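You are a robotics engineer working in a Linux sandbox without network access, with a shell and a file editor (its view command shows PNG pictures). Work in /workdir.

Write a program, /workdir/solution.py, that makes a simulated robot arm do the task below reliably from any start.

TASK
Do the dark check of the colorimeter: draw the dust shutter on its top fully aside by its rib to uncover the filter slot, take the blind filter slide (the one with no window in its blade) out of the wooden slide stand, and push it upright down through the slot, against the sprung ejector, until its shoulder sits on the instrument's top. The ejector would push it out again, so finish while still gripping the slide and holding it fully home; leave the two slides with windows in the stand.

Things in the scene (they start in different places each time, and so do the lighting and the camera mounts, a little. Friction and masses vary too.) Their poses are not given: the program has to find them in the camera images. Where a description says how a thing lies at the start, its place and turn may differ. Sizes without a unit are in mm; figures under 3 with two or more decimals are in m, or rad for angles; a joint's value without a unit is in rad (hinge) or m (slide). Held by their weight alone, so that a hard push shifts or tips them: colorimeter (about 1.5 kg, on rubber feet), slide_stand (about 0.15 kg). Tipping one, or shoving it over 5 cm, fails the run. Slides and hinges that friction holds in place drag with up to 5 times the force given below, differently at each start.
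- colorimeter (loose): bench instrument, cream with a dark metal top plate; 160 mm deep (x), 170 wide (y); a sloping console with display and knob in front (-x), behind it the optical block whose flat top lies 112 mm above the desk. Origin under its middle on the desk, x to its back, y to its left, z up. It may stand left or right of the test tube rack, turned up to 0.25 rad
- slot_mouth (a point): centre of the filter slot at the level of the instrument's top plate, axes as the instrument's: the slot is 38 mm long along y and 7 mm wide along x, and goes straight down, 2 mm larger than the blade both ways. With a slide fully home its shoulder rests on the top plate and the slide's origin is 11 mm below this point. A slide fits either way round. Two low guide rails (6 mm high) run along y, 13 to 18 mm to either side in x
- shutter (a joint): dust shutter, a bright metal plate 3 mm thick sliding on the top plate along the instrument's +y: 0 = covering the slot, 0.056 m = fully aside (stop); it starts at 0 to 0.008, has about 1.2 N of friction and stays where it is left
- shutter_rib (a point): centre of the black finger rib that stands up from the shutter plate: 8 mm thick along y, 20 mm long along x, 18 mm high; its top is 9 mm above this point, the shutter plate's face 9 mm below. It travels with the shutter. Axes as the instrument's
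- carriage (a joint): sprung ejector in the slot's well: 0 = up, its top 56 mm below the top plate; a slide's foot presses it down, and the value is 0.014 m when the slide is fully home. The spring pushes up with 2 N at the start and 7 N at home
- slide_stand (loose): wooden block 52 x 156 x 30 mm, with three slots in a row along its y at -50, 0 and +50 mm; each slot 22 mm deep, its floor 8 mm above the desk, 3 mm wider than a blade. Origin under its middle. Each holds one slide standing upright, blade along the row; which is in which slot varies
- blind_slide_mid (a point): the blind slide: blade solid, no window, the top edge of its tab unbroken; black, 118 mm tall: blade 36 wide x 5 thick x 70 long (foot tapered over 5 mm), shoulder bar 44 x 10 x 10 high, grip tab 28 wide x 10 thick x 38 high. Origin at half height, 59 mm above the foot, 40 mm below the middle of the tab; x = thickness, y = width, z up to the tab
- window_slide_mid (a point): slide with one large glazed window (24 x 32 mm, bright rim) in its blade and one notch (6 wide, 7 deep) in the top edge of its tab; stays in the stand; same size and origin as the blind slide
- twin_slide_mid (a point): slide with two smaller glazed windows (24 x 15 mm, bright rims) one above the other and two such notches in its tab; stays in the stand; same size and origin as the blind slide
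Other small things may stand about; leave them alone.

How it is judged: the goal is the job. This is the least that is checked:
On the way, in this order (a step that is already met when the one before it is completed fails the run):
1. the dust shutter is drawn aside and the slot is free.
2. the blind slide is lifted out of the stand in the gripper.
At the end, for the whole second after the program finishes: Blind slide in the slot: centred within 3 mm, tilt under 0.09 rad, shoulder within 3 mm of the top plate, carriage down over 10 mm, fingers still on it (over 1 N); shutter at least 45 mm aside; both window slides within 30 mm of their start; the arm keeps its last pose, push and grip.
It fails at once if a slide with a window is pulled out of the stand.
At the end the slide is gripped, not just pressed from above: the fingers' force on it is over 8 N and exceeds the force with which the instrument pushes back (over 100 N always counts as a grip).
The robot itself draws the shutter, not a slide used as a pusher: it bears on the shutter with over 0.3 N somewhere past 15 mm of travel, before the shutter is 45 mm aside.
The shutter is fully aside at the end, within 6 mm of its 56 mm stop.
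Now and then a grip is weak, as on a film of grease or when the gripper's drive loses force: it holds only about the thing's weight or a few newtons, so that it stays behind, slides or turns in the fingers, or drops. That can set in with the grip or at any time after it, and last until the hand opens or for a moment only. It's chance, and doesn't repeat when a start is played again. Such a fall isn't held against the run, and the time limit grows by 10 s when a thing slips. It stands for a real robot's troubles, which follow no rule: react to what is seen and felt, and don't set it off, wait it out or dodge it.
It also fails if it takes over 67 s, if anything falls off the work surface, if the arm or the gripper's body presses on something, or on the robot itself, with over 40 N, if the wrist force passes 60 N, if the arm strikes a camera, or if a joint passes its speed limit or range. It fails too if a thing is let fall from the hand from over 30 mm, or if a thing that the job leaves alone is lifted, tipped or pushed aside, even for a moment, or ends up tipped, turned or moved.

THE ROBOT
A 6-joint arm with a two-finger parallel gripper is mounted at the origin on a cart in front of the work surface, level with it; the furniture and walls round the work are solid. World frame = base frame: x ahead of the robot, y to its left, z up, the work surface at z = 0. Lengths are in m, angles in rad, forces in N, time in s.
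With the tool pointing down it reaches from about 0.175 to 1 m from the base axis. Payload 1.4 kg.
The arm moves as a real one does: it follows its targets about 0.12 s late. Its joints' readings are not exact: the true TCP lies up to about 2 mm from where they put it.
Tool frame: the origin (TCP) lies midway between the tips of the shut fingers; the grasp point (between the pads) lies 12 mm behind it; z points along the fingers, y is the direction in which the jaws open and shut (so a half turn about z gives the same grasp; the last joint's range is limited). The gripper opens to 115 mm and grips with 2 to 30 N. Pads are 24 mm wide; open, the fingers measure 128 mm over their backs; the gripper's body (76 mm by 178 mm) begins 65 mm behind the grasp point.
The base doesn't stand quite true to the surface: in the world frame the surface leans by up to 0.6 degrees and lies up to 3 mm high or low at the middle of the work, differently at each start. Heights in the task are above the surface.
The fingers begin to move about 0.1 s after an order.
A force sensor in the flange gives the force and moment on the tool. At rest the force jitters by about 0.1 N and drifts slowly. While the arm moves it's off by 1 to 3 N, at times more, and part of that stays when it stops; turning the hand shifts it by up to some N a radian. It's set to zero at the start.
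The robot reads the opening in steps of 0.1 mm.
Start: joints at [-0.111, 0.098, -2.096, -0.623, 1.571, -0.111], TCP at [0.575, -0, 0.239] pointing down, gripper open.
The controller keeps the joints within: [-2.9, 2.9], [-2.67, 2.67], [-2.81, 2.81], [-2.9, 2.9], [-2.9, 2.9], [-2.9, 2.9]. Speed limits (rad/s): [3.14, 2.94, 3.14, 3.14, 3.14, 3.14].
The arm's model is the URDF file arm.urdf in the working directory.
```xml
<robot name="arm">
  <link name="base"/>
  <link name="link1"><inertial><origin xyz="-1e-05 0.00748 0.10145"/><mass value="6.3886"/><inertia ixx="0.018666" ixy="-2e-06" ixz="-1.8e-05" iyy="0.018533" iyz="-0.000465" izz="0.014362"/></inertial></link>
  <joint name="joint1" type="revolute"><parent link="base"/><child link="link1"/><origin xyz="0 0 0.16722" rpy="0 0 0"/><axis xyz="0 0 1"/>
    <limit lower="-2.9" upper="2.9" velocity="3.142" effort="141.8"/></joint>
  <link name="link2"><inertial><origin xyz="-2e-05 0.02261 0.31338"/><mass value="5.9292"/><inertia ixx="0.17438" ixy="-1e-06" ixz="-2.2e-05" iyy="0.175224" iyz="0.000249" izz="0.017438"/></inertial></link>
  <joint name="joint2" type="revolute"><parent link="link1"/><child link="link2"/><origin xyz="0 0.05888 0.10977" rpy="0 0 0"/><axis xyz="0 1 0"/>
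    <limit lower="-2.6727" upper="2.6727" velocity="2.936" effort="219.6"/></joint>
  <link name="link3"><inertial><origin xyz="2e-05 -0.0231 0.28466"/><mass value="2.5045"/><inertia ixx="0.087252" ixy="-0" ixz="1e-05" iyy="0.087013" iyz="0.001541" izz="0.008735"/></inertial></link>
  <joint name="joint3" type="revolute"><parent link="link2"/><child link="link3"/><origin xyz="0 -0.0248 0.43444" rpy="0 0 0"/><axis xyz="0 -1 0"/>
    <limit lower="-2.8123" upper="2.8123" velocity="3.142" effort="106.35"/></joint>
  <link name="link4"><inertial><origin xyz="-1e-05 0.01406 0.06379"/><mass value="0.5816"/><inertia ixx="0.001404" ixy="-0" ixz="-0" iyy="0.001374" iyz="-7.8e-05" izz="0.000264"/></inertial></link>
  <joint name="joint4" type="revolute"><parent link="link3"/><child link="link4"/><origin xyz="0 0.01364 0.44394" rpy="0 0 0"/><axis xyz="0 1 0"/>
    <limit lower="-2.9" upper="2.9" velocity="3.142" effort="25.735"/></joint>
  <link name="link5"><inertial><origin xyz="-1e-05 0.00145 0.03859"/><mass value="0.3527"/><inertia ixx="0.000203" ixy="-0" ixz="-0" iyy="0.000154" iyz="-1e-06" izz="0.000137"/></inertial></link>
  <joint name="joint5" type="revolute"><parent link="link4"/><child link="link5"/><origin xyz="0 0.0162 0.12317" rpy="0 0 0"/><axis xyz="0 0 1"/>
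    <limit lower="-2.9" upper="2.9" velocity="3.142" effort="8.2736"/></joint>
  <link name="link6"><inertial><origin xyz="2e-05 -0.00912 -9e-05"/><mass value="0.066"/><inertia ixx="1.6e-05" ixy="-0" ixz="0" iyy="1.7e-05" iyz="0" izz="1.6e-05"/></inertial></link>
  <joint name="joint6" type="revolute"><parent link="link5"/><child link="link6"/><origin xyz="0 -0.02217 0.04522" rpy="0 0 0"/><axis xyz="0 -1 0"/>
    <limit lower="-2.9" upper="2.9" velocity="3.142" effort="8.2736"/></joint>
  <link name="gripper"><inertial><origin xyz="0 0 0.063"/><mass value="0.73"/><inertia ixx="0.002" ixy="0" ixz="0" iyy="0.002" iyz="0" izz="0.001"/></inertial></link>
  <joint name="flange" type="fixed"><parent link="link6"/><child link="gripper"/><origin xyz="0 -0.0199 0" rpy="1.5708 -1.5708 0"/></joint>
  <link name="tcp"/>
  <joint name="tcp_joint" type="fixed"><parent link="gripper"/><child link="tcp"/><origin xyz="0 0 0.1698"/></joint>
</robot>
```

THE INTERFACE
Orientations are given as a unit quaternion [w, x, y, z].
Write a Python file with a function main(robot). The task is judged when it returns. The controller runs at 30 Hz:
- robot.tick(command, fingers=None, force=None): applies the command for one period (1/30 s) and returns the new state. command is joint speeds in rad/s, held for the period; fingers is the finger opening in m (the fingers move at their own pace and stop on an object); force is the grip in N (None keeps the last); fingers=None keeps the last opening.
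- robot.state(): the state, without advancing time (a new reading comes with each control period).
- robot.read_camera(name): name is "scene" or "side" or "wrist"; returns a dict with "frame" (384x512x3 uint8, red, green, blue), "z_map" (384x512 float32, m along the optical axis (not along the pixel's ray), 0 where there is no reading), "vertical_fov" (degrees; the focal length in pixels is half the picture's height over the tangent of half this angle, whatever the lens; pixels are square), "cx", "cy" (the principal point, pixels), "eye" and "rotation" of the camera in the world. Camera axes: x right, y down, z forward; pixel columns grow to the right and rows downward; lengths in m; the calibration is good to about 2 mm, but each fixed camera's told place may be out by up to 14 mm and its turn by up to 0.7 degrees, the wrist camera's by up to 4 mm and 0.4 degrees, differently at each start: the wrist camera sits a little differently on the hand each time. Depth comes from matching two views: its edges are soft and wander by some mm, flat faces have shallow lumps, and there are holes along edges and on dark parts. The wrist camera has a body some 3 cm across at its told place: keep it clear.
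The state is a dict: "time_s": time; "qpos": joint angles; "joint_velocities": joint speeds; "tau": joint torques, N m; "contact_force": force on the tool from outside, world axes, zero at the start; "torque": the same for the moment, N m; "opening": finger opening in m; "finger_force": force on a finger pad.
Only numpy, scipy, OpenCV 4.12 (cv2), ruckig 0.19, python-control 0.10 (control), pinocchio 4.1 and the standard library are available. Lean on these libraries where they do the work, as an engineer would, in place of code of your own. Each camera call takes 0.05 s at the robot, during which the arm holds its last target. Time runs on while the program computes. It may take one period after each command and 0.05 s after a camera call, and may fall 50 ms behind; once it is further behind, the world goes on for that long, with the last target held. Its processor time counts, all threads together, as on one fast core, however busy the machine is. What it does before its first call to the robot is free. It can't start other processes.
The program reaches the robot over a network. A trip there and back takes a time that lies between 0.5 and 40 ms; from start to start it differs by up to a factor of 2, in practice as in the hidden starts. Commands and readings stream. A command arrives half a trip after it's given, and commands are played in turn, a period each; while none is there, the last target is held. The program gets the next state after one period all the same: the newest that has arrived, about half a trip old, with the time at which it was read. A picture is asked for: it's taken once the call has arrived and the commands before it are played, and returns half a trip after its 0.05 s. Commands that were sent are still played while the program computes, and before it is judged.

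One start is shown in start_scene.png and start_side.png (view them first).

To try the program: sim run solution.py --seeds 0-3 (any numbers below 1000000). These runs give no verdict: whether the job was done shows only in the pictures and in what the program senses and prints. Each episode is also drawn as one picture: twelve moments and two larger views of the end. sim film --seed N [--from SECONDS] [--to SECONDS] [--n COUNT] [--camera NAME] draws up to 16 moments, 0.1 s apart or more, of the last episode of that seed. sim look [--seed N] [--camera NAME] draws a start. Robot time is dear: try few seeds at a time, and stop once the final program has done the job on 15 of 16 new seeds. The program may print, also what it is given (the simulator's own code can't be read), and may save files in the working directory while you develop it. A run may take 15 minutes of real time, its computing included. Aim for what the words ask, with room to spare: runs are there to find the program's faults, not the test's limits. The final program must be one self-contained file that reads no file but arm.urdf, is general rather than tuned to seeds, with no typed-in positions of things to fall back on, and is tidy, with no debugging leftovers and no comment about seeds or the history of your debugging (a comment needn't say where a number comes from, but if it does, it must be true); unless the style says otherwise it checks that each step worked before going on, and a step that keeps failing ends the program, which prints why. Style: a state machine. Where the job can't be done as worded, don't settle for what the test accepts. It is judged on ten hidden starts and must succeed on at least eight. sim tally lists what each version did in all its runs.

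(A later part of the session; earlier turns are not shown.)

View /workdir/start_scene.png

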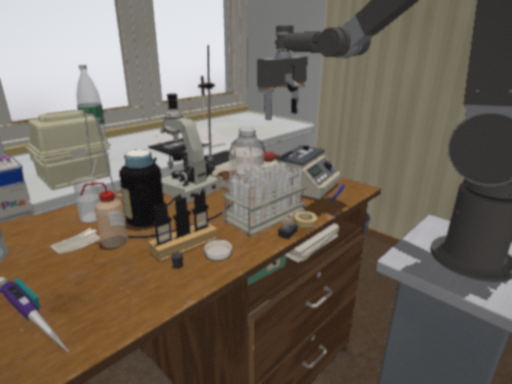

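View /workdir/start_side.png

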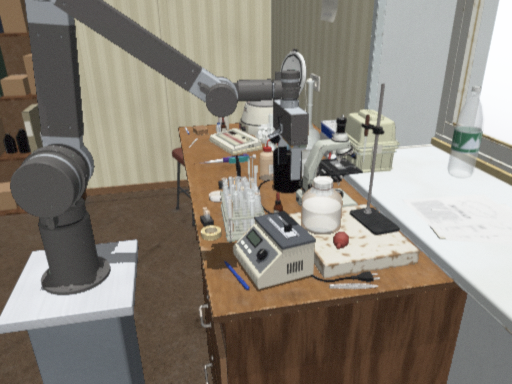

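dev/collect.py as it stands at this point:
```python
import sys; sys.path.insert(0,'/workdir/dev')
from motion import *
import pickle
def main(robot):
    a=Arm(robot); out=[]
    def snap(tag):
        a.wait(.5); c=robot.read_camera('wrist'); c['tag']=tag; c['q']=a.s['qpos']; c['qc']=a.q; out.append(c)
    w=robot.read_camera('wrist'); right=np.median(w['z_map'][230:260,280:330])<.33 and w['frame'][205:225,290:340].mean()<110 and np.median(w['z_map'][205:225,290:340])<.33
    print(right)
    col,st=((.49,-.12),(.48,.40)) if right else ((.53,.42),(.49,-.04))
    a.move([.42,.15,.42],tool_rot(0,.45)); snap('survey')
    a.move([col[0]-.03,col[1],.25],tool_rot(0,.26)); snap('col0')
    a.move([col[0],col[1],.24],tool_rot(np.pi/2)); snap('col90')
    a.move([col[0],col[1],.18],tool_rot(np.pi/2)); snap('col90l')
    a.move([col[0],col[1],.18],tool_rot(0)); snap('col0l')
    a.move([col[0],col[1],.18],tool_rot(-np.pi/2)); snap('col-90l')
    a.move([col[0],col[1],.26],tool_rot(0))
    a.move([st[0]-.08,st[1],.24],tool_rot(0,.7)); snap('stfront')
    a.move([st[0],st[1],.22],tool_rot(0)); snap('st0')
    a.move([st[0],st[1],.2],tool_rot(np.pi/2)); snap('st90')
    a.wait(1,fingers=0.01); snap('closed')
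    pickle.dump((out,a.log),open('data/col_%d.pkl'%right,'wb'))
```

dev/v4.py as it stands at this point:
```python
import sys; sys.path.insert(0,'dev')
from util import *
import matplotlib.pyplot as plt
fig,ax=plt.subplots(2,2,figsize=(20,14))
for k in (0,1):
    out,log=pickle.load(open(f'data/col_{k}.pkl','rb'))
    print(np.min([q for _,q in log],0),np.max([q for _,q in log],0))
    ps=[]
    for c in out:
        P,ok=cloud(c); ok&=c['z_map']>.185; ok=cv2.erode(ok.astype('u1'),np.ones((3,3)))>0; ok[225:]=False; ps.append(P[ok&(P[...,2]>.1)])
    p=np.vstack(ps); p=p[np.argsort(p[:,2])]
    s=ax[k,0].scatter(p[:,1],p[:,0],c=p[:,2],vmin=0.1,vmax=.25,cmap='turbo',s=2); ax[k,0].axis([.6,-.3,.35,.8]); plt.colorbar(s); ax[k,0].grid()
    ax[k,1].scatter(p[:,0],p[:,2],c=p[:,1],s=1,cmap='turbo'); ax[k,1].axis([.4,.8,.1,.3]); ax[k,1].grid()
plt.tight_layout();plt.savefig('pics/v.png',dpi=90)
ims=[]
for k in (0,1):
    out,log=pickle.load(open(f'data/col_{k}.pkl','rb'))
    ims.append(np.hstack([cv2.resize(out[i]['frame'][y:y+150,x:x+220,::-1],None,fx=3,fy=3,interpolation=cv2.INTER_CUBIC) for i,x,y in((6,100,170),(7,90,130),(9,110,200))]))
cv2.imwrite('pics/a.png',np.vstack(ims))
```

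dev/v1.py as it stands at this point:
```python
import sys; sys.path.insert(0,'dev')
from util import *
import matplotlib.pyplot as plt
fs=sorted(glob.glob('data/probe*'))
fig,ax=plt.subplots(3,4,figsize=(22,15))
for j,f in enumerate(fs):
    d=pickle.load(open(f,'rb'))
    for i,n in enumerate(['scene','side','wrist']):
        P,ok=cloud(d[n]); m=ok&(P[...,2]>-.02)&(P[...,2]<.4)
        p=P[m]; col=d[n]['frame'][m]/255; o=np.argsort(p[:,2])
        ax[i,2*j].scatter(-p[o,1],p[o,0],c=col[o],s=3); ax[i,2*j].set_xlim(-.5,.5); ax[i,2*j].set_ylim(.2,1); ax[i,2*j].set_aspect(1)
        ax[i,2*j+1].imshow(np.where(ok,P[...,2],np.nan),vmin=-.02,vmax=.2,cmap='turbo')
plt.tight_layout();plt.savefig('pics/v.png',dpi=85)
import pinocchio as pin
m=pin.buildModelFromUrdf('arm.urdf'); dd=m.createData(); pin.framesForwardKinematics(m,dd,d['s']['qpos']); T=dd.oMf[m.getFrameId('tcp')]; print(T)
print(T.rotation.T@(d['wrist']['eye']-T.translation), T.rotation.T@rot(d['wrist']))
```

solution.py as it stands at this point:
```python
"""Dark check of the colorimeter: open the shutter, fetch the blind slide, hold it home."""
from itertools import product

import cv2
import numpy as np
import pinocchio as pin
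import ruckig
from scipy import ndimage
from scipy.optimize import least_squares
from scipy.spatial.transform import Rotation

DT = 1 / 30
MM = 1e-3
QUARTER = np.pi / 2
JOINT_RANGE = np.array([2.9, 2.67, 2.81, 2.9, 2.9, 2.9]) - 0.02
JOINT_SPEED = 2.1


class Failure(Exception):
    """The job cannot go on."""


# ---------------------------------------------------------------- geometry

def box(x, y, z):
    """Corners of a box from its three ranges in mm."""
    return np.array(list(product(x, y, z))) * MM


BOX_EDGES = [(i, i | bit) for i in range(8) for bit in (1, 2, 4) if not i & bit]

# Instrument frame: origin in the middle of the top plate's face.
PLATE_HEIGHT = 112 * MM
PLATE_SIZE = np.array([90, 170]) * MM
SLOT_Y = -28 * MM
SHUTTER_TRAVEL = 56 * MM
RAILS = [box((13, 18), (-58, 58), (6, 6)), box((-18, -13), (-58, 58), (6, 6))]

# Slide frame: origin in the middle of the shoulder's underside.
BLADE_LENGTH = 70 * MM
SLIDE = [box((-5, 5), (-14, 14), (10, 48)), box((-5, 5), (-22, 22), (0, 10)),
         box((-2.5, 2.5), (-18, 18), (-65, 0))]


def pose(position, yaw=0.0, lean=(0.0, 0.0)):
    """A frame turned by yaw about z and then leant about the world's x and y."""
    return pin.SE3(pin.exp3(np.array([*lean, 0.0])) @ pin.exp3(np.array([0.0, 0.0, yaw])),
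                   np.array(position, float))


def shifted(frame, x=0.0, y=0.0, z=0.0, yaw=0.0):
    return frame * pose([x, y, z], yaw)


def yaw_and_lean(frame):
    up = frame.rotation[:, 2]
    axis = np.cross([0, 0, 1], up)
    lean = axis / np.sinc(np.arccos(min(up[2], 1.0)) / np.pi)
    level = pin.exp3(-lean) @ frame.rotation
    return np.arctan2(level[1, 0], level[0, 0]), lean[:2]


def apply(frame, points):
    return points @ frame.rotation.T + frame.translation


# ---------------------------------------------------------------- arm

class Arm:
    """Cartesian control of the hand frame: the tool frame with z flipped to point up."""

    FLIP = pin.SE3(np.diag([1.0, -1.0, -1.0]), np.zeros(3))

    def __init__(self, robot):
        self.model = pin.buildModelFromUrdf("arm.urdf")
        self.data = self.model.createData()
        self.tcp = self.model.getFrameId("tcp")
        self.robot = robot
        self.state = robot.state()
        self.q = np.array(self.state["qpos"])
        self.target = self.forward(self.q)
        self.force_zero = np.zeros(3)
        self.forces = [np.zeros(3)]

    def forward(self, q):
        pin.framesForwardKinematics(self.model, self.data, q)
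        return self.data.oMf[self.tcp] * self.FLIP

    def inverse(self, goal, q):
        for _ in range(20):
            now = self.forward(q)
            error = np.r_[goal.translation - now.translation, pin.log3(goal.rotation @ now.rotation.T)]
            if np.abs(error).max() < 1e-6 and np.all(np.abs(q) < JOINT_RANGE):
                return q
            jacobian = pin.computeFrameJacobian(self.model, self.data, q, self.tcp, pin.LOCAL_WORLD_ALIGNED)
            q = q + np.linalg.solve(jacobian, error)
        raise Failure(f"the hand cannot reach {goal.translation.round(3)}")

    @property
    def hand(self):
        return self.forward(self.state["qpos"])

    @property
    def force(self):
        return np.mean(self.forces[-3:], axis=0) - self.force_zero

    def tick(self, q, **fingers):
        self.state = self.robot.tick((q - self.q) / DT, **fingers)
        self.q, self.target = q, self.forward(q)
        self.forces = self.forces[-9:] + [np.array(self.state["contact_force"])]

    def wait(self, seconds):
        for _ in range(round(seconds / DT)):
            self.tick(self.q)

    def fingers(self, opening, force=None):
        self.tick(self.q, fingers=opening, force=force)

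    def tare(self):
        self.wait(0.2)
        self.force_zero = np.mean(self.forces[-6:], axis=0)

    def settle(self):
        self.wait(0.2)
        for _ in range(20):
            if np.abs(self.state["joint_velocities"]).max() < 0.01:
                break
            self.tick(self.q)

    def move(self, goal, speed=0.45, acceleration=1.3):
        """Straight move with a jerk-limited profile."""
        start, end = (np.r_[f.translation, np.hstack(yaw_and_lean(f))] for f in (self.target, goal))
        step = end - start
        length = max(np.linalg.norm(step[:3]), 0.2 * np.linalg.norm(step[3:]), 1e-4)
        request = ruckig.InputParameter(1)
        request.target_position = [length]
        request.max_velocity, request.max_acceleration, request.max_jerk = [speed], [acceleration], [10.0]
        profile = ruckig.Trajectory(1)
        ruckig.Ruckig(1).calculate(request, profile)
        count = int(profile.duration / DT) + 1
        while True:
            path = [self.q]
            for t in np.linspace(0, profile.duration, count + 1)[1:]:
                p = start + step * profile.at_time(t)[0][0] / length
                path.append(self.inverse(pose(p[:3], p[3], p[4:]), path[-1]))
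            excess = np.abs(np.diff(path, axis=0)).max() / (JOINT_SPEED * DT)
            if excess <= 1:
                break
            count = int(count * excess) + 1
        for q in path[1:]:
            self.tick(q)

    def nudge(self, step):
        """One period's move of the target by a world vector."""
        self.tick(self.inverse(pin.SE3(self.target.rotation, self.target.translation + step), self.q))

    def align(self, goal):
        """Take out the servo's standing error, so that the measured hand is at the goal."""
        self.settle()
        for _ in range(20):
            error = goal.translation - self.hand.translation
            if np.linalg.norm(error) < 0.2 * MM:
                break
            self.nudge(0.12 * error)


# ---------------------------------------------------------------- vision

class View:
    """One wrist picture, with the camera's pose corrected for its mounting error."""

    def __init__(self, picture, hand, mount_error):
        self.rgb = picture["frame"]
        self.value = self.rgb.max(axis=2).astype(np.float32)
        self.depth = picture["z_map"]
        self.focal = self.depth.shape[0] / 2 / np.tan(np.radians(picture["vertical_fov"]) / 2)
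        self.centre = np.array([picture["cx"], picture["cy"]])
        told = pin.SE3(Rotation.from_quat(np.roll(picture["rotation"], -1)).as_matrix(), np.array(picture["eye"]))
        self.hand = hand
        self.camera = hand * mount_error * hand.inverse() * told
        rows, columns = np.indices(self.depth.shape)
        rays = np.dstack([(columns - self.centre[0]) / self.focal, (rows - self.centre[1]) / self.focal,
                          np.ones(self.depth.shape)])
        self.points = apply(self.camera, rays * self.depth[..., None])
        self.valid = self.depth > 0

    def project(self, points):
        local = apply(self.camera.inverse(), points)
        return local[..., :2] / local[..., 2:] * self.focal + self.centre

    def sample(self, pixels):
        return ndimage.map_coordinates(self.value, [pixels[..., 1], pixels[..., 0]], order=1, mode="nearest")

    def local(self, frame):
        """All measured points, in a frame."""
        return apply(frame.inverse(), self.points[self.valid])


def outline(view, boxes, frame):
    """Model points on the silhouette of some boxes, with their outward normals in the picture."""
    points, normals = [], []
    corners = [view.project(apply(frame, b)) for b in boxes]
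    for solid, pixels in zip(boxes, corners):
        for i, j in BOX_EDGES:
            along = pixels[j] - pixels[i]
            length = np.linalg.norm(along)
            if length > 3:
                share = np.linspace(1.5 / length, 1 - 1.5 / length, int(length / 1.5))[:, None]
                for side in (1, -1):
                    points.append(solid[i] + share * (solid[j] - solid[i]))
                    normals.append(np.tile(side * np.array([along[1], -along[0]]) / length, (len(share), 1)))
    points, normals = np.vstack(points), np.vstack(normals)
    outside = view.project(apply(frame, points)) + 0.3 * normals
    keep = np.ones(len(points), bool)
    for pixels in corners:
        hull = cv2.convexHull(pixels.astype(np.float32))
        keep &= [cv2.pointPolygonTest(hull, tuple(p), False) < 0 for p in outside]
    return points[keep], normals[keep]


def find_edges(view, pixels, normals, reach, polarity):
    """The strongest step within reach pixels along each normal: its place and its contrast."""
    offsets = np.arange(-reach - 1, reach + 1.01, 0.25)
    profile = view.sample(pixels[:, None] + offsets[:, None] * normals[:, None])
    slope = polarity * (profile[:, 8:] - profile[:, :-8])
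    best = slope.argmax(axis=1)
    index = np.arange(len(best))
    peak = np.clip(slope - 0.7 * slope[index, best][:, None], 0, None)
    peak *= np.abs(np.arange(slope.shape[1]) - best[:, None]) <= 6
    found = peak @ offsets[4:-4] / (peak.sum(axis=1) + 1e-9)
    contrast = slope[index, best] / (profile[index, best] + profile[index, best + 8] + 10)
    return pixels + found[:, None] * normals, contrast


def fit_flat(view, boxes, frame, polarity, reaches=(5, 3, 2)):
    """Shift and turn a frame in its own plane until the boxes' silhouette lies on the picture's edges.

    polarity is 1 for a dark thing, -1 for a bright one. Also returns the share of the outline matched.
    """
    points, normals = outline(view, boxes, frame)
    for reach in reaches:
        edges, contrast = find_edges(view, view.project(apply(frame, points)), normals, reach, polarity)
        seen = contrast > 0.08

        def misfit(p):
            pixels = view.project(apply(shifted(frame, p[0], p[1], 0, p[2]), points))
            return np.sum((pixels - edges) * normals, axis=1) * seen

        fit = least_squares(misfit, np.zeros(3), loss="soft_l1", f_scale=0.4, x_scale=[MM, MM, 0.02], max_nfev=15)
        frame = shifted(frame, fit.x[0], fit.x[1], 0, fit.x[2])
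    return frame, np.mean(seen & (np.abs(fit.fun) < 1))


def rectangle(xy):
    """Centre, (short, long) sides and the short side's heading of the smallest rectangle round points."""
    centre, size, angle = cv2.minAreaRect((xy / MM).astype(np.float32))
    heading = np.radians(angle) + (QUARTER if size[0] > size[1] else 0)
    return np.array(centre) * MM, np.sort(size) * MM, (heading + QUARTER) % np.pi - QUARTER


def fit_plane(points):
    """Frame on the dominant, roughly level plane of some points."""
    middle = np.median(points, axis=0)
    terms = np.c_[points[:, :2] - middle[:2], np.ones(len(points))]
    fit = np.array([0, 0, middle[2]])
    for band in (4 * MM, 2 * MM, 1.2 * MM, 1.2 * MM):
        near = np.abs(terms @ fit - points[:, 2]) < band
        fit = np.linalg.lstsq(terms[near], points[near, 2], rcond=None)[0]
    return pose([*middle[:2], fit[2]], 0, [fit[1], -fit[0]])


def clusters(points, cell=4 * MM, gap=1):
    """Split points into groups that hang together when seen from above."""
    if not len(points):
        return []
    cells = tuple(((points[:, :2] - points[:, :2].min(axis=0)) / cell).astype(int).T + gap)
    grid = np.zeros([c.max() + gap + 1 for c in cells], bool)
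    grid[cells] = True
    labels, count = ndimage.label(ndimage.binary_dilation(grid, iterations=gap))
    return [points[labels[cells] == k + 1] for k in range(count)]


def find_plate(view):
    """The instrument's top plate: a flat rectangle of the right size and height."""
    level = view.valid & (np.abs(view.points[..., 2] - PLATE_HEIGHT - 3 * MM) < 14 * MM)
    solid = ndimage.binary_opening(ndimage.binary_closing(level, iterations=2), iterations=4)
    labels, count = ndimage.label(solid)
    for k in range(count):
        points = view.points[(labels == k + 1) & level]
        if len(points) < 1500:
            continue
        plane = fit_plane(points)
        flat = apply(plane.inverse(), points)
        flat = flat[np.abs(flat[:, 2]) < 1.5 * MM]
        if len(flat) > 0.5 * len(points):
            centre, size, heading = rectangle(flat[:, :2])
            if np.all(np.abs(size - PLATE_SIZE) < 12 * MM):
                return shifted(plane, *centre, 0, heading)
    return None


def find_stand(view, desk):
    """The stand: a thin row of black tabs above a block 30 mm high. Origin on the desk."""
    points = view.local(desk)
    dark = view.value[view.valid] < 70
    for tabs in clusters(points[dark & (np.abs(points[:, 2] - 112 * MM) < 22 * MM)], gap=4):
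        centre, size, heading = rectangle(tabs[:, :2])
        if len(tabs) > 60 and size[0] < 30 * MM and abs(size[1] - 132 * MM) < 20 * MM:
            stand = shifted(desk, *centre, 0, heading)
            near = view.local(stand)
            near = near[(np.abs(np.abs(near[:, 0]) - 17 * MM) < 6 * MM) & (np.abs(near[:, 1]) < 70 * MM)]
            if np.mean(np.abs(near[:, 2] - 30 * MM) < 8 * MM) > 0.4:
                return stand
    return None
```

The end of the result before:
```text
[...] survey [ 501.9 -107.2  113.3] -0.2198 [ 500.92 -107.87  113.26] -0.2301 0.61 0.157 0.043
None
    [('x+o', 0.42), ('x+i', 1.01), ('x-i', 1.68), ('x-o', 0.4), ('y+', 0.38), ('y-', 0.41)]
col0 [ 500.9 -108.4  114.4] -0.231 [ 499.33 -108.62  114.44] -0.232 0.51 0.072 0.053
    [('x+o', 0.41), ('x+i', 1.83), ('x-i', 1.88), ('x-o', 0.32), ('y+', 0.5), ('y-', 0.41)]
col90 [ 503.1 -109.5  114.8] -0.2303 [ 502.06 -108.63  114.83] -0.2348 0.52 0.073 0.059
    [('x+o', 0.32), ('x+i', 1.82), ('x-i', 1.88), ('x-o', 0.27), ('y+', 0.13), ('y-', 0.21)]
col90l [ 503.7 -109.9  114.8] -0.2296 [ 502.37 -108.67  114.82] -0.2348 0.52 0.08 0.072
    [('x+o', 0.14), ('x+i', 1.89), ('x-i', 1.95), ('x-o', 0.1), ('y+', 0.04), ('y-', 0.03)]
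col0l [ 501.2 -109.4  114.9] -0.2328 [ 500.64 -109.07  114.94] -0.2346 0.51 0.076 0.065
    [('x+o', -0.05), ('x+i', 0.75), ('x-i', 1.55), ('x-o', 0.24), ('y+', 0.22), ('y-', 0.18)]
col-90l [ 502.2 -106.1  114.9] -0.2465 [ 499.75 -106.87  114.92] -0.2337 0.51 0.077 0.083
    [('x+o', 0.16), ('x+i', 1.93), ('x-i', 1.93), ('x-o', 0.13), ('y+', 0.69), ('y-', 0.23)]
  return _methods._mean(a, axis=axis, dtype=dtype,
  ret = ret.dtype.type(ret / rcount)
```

```bash
cd /workdir; sed -i 's/box((13, 18), (-58, 58), (6, 6)), box((-18, -13)/box((11, 18), (-58, 58), (6, 6)), box((-18, -11)/' solution.py
cat > dev/rec.py <<'E'
import pickle,time,numpy as np
class Rec:
    def __init__(s,r): s.r=r; s.log=[]; s.pics=[]; s.marks=[]
    def state(s): s.s=s.r.state(); return s.s
    def tick(s,c,fingers=None,force=None):
        s.s=s.r.tick(c,fingers=fingers,force=force); s.log.append((s.s,np.array(c),fingers,force)); return s.s
    def read_camera(s,n):
        c=s.r.read_camera(n); d=dict(c); d['q']=s.s['qpos']; d['t']=s.s['time_s']; d['name']=n; s.pics.append(d); return c
    def save(s,extra=None):
        f='data/run_%d.pkl'%(time.time()*10%1e7); pickle.dump((s.pics,s.log,extra),open(f,'wb')); print('saved',f)
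E
cat > dev/draft.py <<'E'
import sys; sys.path[:0]=['/workdir','/workdir/dev']
from solution import *
from rec import Rec
def main(robot):
    robot=Rec(robot); ex={}
    try: run(robot,ex)
    finally: robot.save(ex)
def run(robot,ex):
    a=Arm(robot); me=pin.SE3.Identity()
    def look():
        a.settle(); return View(robot.read_camera('wrist'),a.hand,me)
    def mark(n): print(n,round(a.state['time_s'],1)); ex.setdefault('marks',[]).append((n,len(robot.log)))
    a.move(pose([.43,.17,.52],0,[0,-.2]))
    v=look(); P=find_plate(v); S=find_stand(v,shifted(P,z=-PLATE_HEIGHT)); print(P.translation,S.translation)
    obs=[]
    for yaw in (-QUARTER,QUARTER):
        a.move(shifted(P,z=.095,yaw=yaw)); v=look(); p,sc=fit_flat(v,RAILS,find_plate(v),-1); obs.append((v.hand,p)); print(sc)
    def err(x): return pose([x[0],x[1],0],0,x[2:])
    def mis(x):
        A,B=[h*err(x)*h.inverse()*p for h,p in obs]
        return np.r_[(A.translation-B.translation)[:2],.2*(A.rotation[:2,2]-B.rotation[:2,2])]
    x=least_squares(mis,np.zeros(4)).x; me=err(x); print('mount',x); ex['me']=x
    h,p=obs[1]; P=h*me*h.inverse()*p; ex['P']=P.homogeneous
    a.fingers(0,10); mark('cal')
    a.move(shifted(P,y=SLOT_Y-.021,z=.04,yaw=QUARTER)); a.wait(.6)
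    g=shifted(P,y=SLOT_Y-.021,z=.011,yaw=QUARTER); a.move(g,.1); a.align(g); a.tare(); mark('push')
    for i in range(200):
        y=(P.inverse()*a.hand).translation[1]
        a.nudge(P.rotation[:,1]*DT*(.03 if y<.003 else .008))
        if y>.0145 or a.force@P.rotation[:,1]<-9: break
    a.wait(.3); mark('pushed'); look()
    a.move(shifted(a.target,x=-.004)); a.move(shifted(P,y=SLOT_Y,z=.06,yaw=QUARTER)); a.fingers(.115); a.wait(.5); look(); mark('slot')
    a.move(shifted(P,y=SLOT_Y,z=.13,yaw=QUARTER))
    S=find_stand(View(robot.pics[0],a.forward(robot.pics[0]['q']),me),shifted(P,z=-PLATE_HEIGHT))
    a.move(shifted(S,x=.05,z=.24)); a.move(S*pose([.05,0,.18],0,[0,.35])); v=look(); mark('stand')
    S2=find_stand(v,S); print(S2.translation-S.translation)
    boxes=[b+[0,y,.078] for y in (-.05,0,.05) for b in SLIDE[:2]]
    S,sc=fit_flat(v,boxes,S2,1); print(sc,S.translation-S2.translation); ex['S']=S.homogeneous
    g=np.array(list(product([0],np.linspace(-.012,.012,13),np.linspace(.036,.06,13))))
    br=[np.percentile(v.sample(v.project(apply(S,g+[0,y,0]))),85) for y in (-.05,0,.05)]; print(br)
    B=shifted(S,y=(np.argmin(br)-1)*.05,z=.078); ex['B']=B.homogeneous
    a.fingers(.04); a.move(shifted(B,z=.08,yaw=QUARTER)); look()
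    g=shifted(B,z=.015,yaw=QUARTER); a.move(g,.15); a.align(g); look(); a.tare(); mark('grasp'); a.fingers(0,30); a.wait(.8); look()
    a.move(shifted(g,z=.04),.1); look(); mark('lifted')
    a.move(shifted(g,z=.22)); look()
    a.move(shifted(P,y=SLOT_Y,z=.2,yaw=QUARTER)); look()
    a.move(shifted(P,x=-.03,y=SLOT_Y,z=.115,yaw=QUARTER)); look()
    g=shifted(P,y=SLOT_Y,z=.095,yaw=QUARTER); a.move(g); a.align(g); look(); a.tare(); mark('insert')
    for i in range(400):
        z=(P.inverse()*a.hand).translation[2]
        a.nudge(-P.rotation[:,2]*DT*(.03 if .035<z<.074 else .01))
        if z<.009 or a.force[2]>12: break
    a.wait(.7); look(); mark('end')
E
sim run dev/draft.py --seeds 2-3
```

```text
seed 2: stopped at 17.48 s: the program stopped with an error, or used up its computing time (17.48 s, 0.17 s of it while the program computed)
  peaks (forces smoothed over 0.04 s; joint_speed as a share of its limit): {'wrist_N': 6.59, 'joint_speed': 0.66}
  printed:
    Traceback (most recent call last):
      File "/workdir/dev/draft.py", line 6, in main
        try: run(robot,ex)
             ~~~^^^^^^^^^^
      File "/workdir/dev/draft.py", line 36, in run
        S2=find_stand(v,S); print(S2.translation-S.translation)
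                                  ^^^^^^^^^^^^^^
    AttributeError: 'NoneType' object has no attribute 'translation'
    [ 0.48162988 -0.13111845  0.10991663] [ 0.53520529  0.41850417 -0.00056166]
    0.8306451612903226
    0.8404255319148937
    mount [0.00179309 0.00122607 0.00221248 0.00200513]
    cal 6.0
    push 8.9
    pushed 12.2
    slot 14.0
    stand 17.4
    saved data/run_2178581.pkl
seed 3: stopped at 16.89 s: the program stopped with an error, or used up its computing time (16.89 s, 0.07 s of it while the program computed)
  peaks (forces smoothed over 0.04 s; joint_speed as a share of its limit): {'wrist_N': 9.18, 'joint_speed': 0.66}
  printed:
    Traceback (most recent call last):
      File "/workdir/dev/draft.py", line 6, in main
        try: run(robot,ex)
             ~~~^^^^^^^^^^
      File "/workdir/dev/draft.py", line 36, in run
        S2=find_stand(v,S); print(S2.translation-S.translation)
                                  ^^^^^^^^^^^^^^
    AttributeError: 'NoneType' object has no attribute 'translation'
    [0.5110992  0.48698737 0.11363318] [ 0.53100636 -0.05315468 -0.00135286]
    0.8164893617021277
    0.8058510638297872
    mount [-0.00151898  0.00064277 -0.00345749 -0.00036428]
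    cal 5.9
    push 8.2
    pushed 11.7
    slot 13.5
    stand 16.8
    saved data/run_2178567.pkl
seed 2 drawn, picture: /workdir/pics/film_6_2.png
seed 3 drawn, picture: /workdir/pics/film_6_3.png
2 run
```

```bash
cd /workdir; cat > dev/show.py <<'E'
import sys; sys.path[:0]=['.','dev']
from solution import *
import pickle, matplotlib.pyplot as plt
class R:
    def state(s): return {'qpos':np.zeros(6)}
A=Arm(R())
def sheet(pics,out,cols=4):
    ims=[]
    for i,c in enumerate(pics):
        im=c['frame'][...,::-1].copy(); cv2.putText(im,'%d t=%.1f'%(i,c['t']),(5,20),0,.7,(0,255,0),2); ims.append(im)
    while len(ims)%cols: ims.append(ims[0]*0)
    cv2.imwrite(out,np.vstack([np.hstack(ims[i:i+cols]) for i in range(0,len(ims),cols)]))
def trace(log,P,a,b,ax):
    L=log[a:b]; t=[l[0]['time_s'] for l in L]
    p=np.array([(P.inverse()*A.forward(l[0]['qpos'])).translation for l in L])*1e3
    f=np.array([l[0]['contact_force'] for l in L])@P.rotation; f-=f[:3].mean(0)
    m=np.array([l[0]['torque'] for l in L])@P.rotation; m-=m[:3].mean(0)
    ax[0].plot(t,p); ax[1].plot(t,f); ax[2].plot(t,m)
    for x in ax: x.grid()
    return t,p,f
E
cat > dev/t2.py <<'E'
from show import *
fig,ax=plt.subplots(2,4,figsize=(20,10)); al=[]
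for k,f in enumerate(['2178581','2178567']):
    pics,log,ex=pickle.load(open(f'data/run_{f}.pkl','rb')); m=dict(ex['marks']); P=pin.SE3(ex['P'])
    t,p,F=trace(log,P,m['push']-3,m['pushed']+20,ax[k]); ax[k,3].plot(p[:,1],F[:,1],'.-'); ax[k,3].grid(); al+=pics
sheet(al,'pics/a.png',3); plt.tight_layout(); plt.savefig('pics/v.png',dpi=90)
E
python dev/t2.py
```

View /workdir/pics/a.png

View /workdir/pics/v.png

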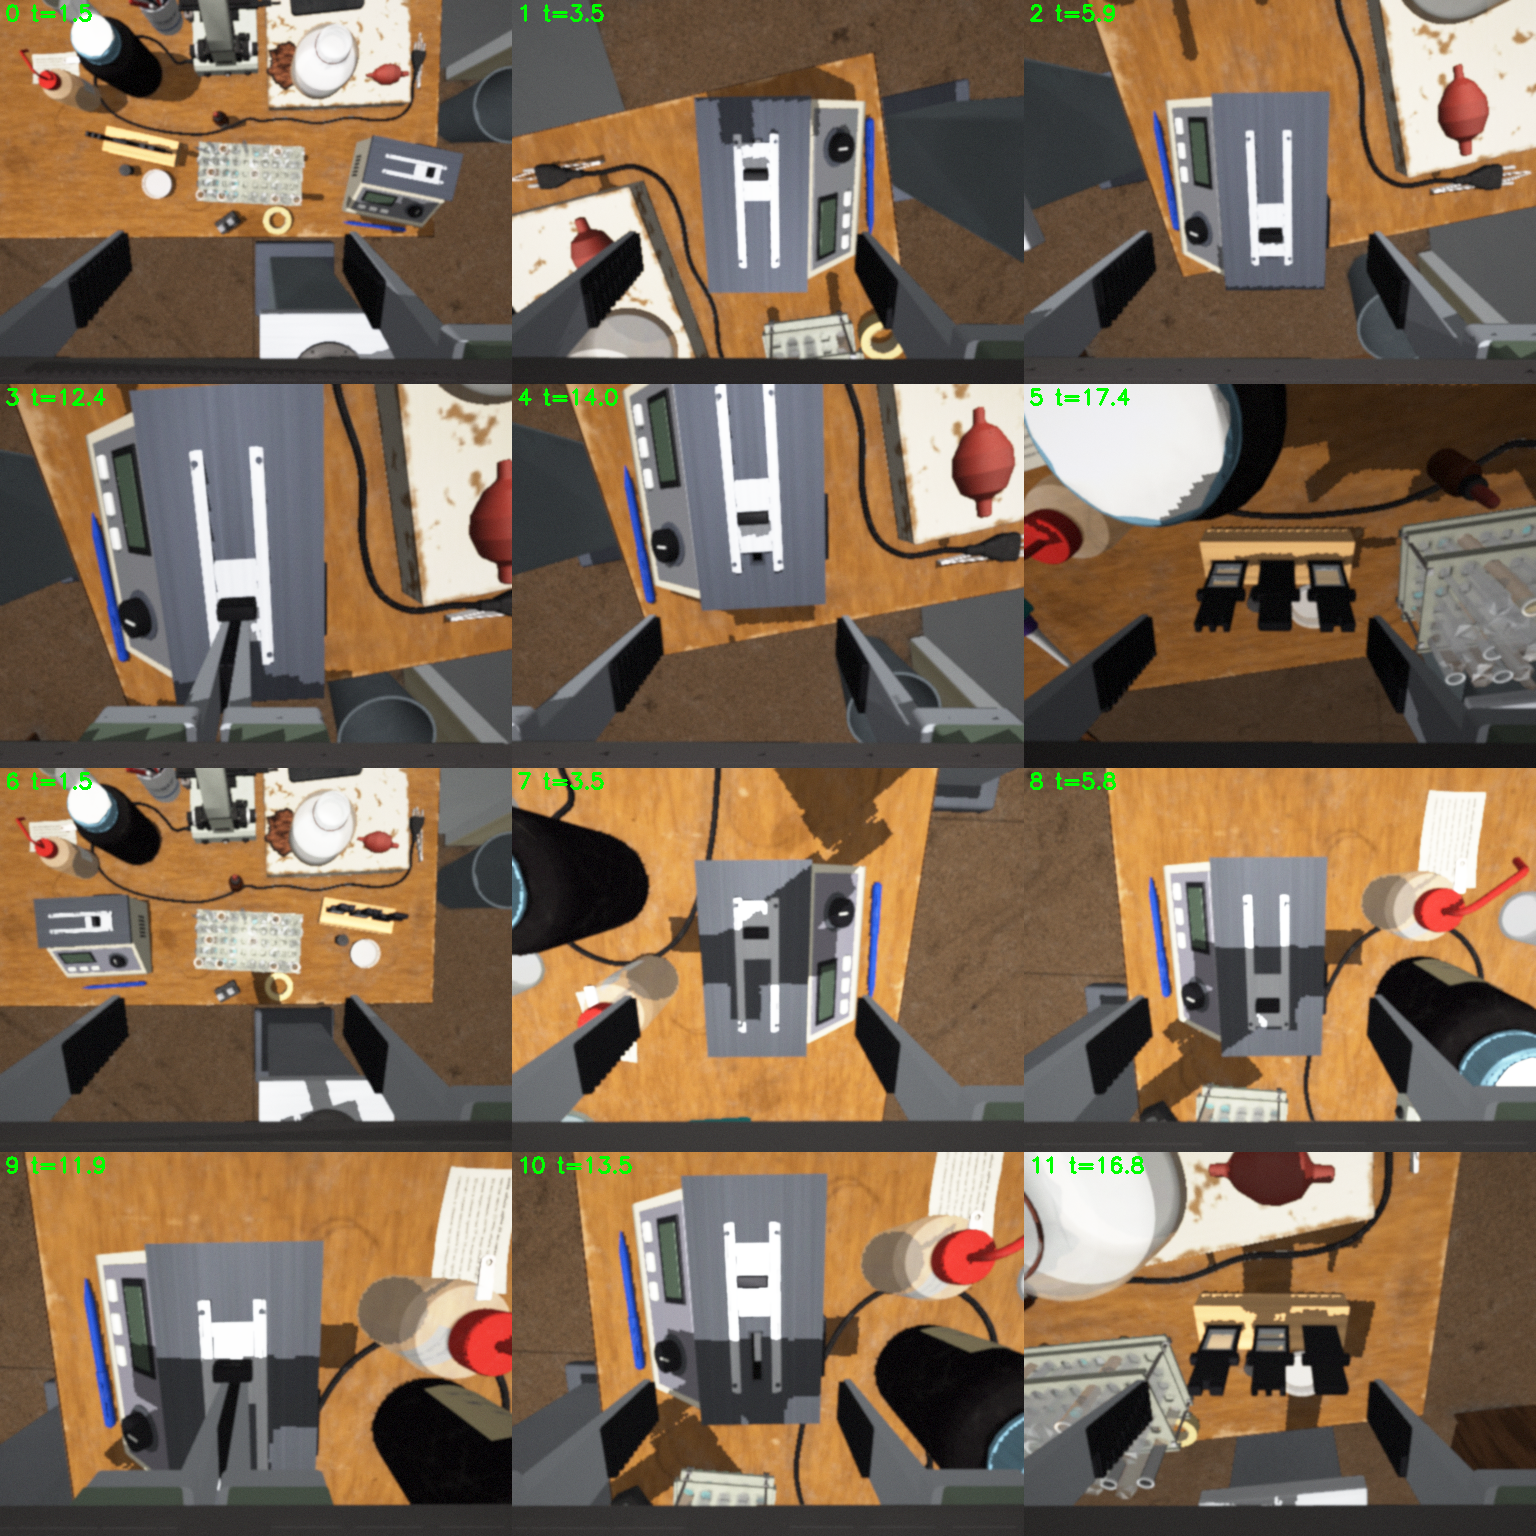

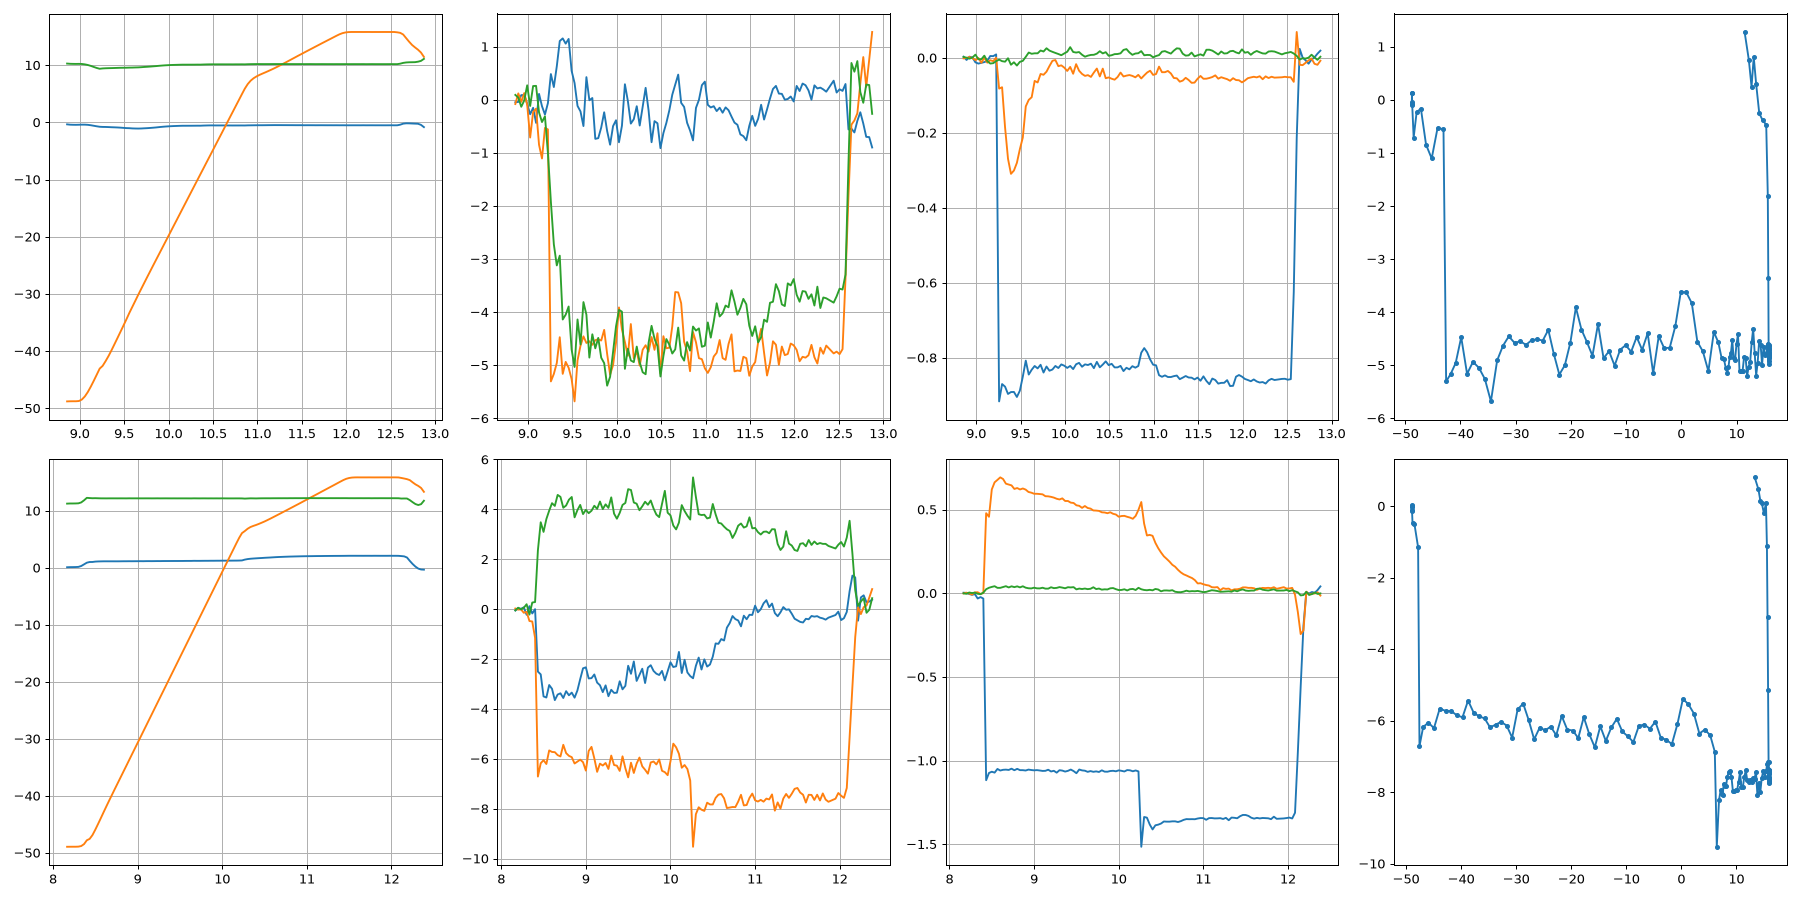

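```bash
cd /workdir; cat >> dev/show.py <<'E'
def ortho(v,F,xr,yr,z=0,res=.1):
    X,Y=np.meshgrid(np.arange(xr[1],xr[0],-res),np.arange(yr[1],yr[0],-res),indexing='ij')
    px=v.project(apply(F,np.dstack([X,Y,X*0+z])*MM)).astype('f4')
    return cv2.remap(v.rgb,px[...,0],px[...,1],cv2.INTER_CUBIC),[yr[1],yr[0],xr[0],xr[1]]
def view(c,x=np.zeros(4)): return View(c,A.forward(c['q']),pose([x[0],x[1],0],0,x[2:]))
E
cat > dev/t3.py <<'E'
from show import *
fig,ax=plt.subplots(4,2,figsize=(20,16))
for k,f in enumerate(['2178581','2178567']):
    pics,log,ex=pickle.load(open(f'data/run_{f}.pkl','rb'))
    v=view(pics[4],ex['me']); P0=pin.SE3(ex['P']); p=find_plate(v)
    if p is None: p=shifted(P0,y=.05)
    P,sc=fit_flat(v,RAILS,p,-1); print(sc,(P0.inverse()*P).translation)
    im,e=ortho(v,P,(-25,25),(-65,65)); ax[0,k].imshow((im/255)**.6,extent=e); ax[0,k].set_xticks(range(-60,61,5))
    q=v.local(P)*1e3; q=q[(abs(q[:,0])<25)&(abs(q[:,1])<65)&(q[:,2]<30)]; ax[1,k].scatter(q[:,1],q[:,0],c=q[:,2],vmin=-10,vmax=22,cmap='turbo'); ax[1,k].axis(e)
    q=q[abs(q[:,0])<2]; ax[2,k].plot(q[:,1],q[:,2],'.'); ax[2,k].set_xlim(65,-65); ax[2,k].grid()
    v=view(pics[5],ex['me']); D=shifted(P0,z=-PLATE_HEIGHT); S=find_stand(view(pics[0],ex['me']),D)
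    q=v.local(S)*1e3; d=v.value[v.valid]; m=(abs(q[:,0])<60)&(abs(q[:,1])<100)&(q[:,2]<150); ax[3,k].scatter(q[m,0],q[m,2],c=d[m],s=2); ax[3,k].grid()
plt.tight_layout(); plt.savefig('pics/v.png',dpi=90)
E
python dev/t3.py
```

View /workdir/pics/v.png

```text
0.8098859315589354 [-1.27064711e-03  5.19420920e-02  1.38777878e-17]
0.8242677824267782 [1.05707019e-03 9.28900327e-03 1.72254538e-05]
```

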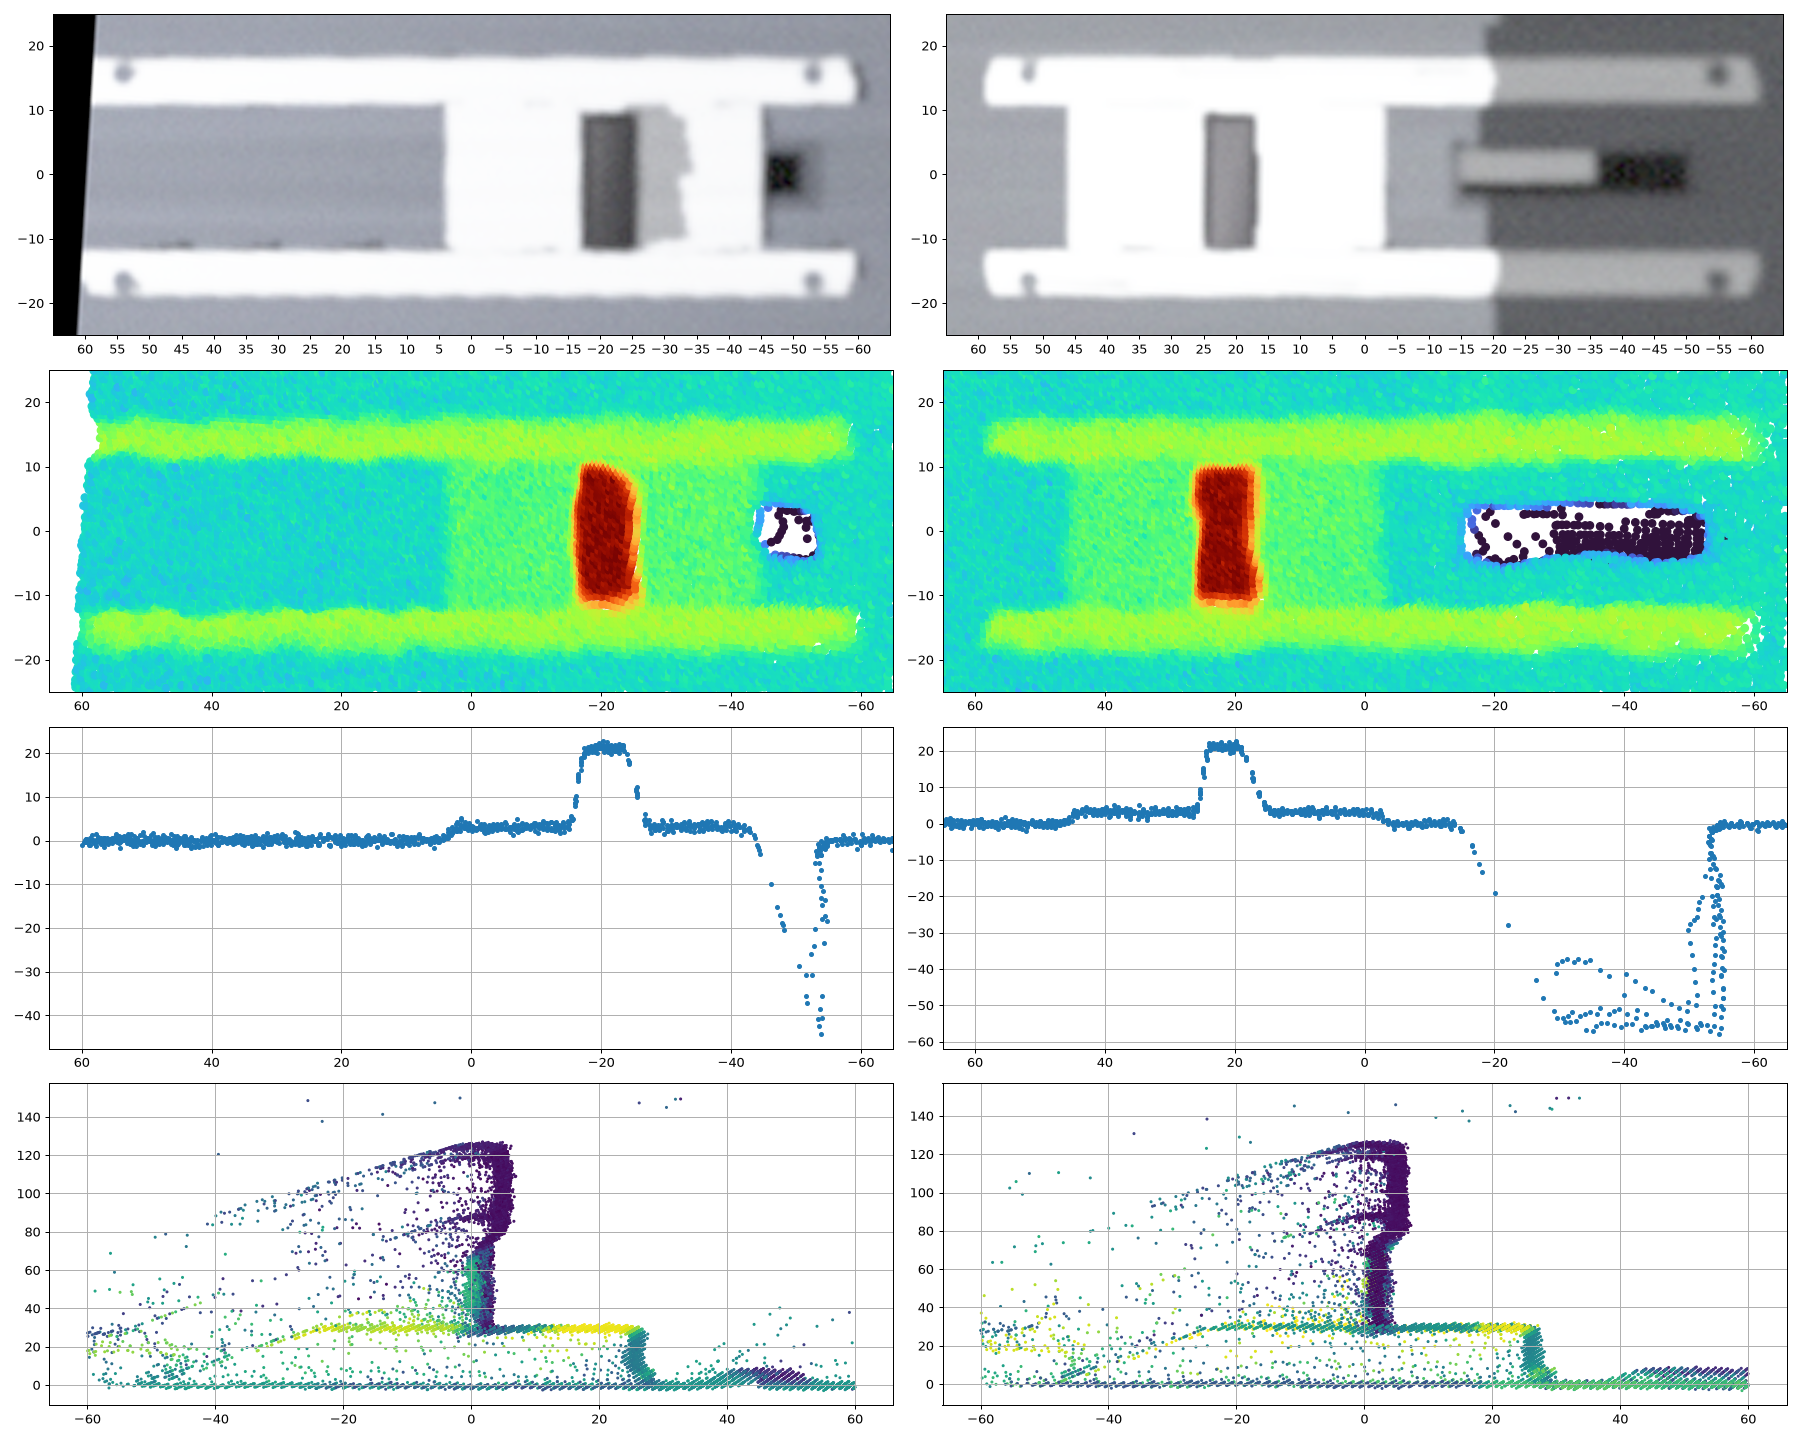

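```bash
cd /workdir; sed -i 's/^SLOT_Y = -28/SLOT_Y = -34/' solution.py
python - <<'E'
s=open('dev/draft.py').read()
a=s.index("    a.move(shifted(P,y=SLOT_Y-.021,z=.04"); b=s.index("    a.move(shifted(P,y=SLOT_Y,z=.13")
s=s[:a]+'''    q=v.local(h*me.inverse()*h.inverse()*P); rib=np.median(q[(abs(q[:,0])<.008)&(abs(q[:,1])<.05)&(abs(q[:,2]-.021)<.003),1]); print('rib',rib)
    a.move(shifted(P,y=rib-.021,z=.04,yaw=QUARTER)); a.wait(.3)
    g=shifted(P,y=rib-.021,z=.009,yaw=QUARTER); a.move(g,.1); a.align(g); a.tare(); mark('push')
    g=shifted(P,y=rib-.015,z=.009,yaw=QUARTER); a.move(g,.015)
    for i in range(60):
        if a.force[2]>8: break
        a.nudge(-P.rotation[:,2]*DT*.007)
    for i in range(200):
        x,y,z=(P.inverse()*a.hand).translation
        a.nudge(P.rotation@[-.05*x,DT*np.clip((.006-y)*3,.004,min(.03,.004+.002*i)),(a.force[2]-15)*8e-6])
        if y>.0068: break
    a.wait(.3); mark('pushed'); print('z',z)
    a.move(shifted(a.target,x=-.002,z=.006)); a.fingers(.115); a.move(shifted(P,y=SLOT_Y,z=.06,yaw=QUARTER)); a.wait(.3); v=look(); mark('slot')
    P2,sc=fit_flat(v,RAILS,P,-1); print('moved',(P.inverse()*P2).translation,sc); P=P2; ex['P2']=P.homogeneous
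    q=v.local(P); print('rib',np.median(q[(abs(q[:,0])<.008)&(abs(q[:,1])<.05)&(abs(q[:,2]-.021)<.003),1]))
'''+s[b:]
s=s.replace("S*pose([.05,0,.18],0,[0,.35])","S*pose([.036,0,.182],0,[0,.25])").replace("shifted(S,x=.05,z=.24)","shifted(S,x=.036,z=.24)")
s=s.replace("S2=find_stand(v,S); print(S2.translation-S.translation)","q=v.local(S); S2=shifted(S,z=np.median(q[(abs(q[:,0]-.015)<.006)&(abs(q[:,1])<.07)&(abs(q[:,2]-.03)<.008),2])-.03); print(S2.translation-S.translation)")
open('dev/draft.py','w').write(s)
E
sim run dev/draft.py --seeds 2-3
```

```text
seed 2: ran (37.63 s, 0.49 s of it while the program computed)
  peaks (forces smoothed over 0.04 s; joint_speed as a share of its limit): {'wrist_N': 26.29, 'joint_speed': 0.66}
  printed:
    [ 0.48162988 -0.13111845  0.10991663] [ 0.53520529  0.41850417 -0.00056166]
    0.8252688172043011
    0.8404255319148937
    mount [0.00181978 0.00120282 0.00246911 0.00206783]
    cal 6.2
    rib -0.0263869177066324
    push 8.2
    pushed 12.9
    z 0.002964224478123917
    slot 14.4
    moved [-1.02537815e-03  2.88375863e-03  1.38777878e-17] 0.8382978723404255
    rib 0.02175980113555418
    stand 17.8
    [ 3.63259225e-07  3.37465586e-06 -4.70847440e-04]
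    0.599476439790576 [ 8.01263499e-05 -5.34067759e-03 -3.82158652e-05]
    [np.float32(151.32579), np.float32(11.79566), np.float32(117.264534)]
    grasp 21.6
    lifted 23.6
    insert 29.4
    end 36.2
    saved data/run_2180851.pkl
seed 3: ran (39.83 s, 0.18 s of it while the program computed)
  peaks (forces smoothed over 0.04 s; joint_speed as a share of its limit): {'wrist_N': 18.92, 'joint_speed': 0.66}
  printed:
    numpy/_core/fromnumeric.py:3860: RuntimeWarning: Mean of empty slice.
      return _methods._mean(a, axis=axis, dtype=dtype,
    numpy/_core/_methods.py:144: RuntimeWarning: invalid value encountered in scalar divide
      ret = ret.dtype.type(ret / rcount)
    [0.5110992  0.48698737 0.11363318] [ 0.53100636 -0.05315468 -0.00135286]
    0.8218085106382979
    0.8138297872340425
    mount [-0.00152091  0.00061969 -0.00339896 -0.00037956]
    cal 5.9
    rib -0.031802841618723654
    push 8.0
    pushed 13.0
    z 0.000652883069428109
    slot 14.5
    moved [-8.18394368e-04  2.66708375e-01  9.71445147e-17] 0.0
    rib nan
    stand 18.8
    [ 3.85488399e-06  1.01904734e-06 -4.31589487e-04]
    0.5978835978835979 [ 1.36841369e-03 -5.31463065e-04  1.09675749e-05]
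    [np.float32(20.303694), np.float32(121.34446), np.float32(218.0503)]
    grasp 22.7
    lifted 24.8
    insert 31.6
    end 38.4
    saved data/run_2180776.pkl
seed 2 drawn, picture: /workdir/pics/film_8_2.png
seed 3 drawn, picture: /workdir/pics/film_8_3.png
2 run
```

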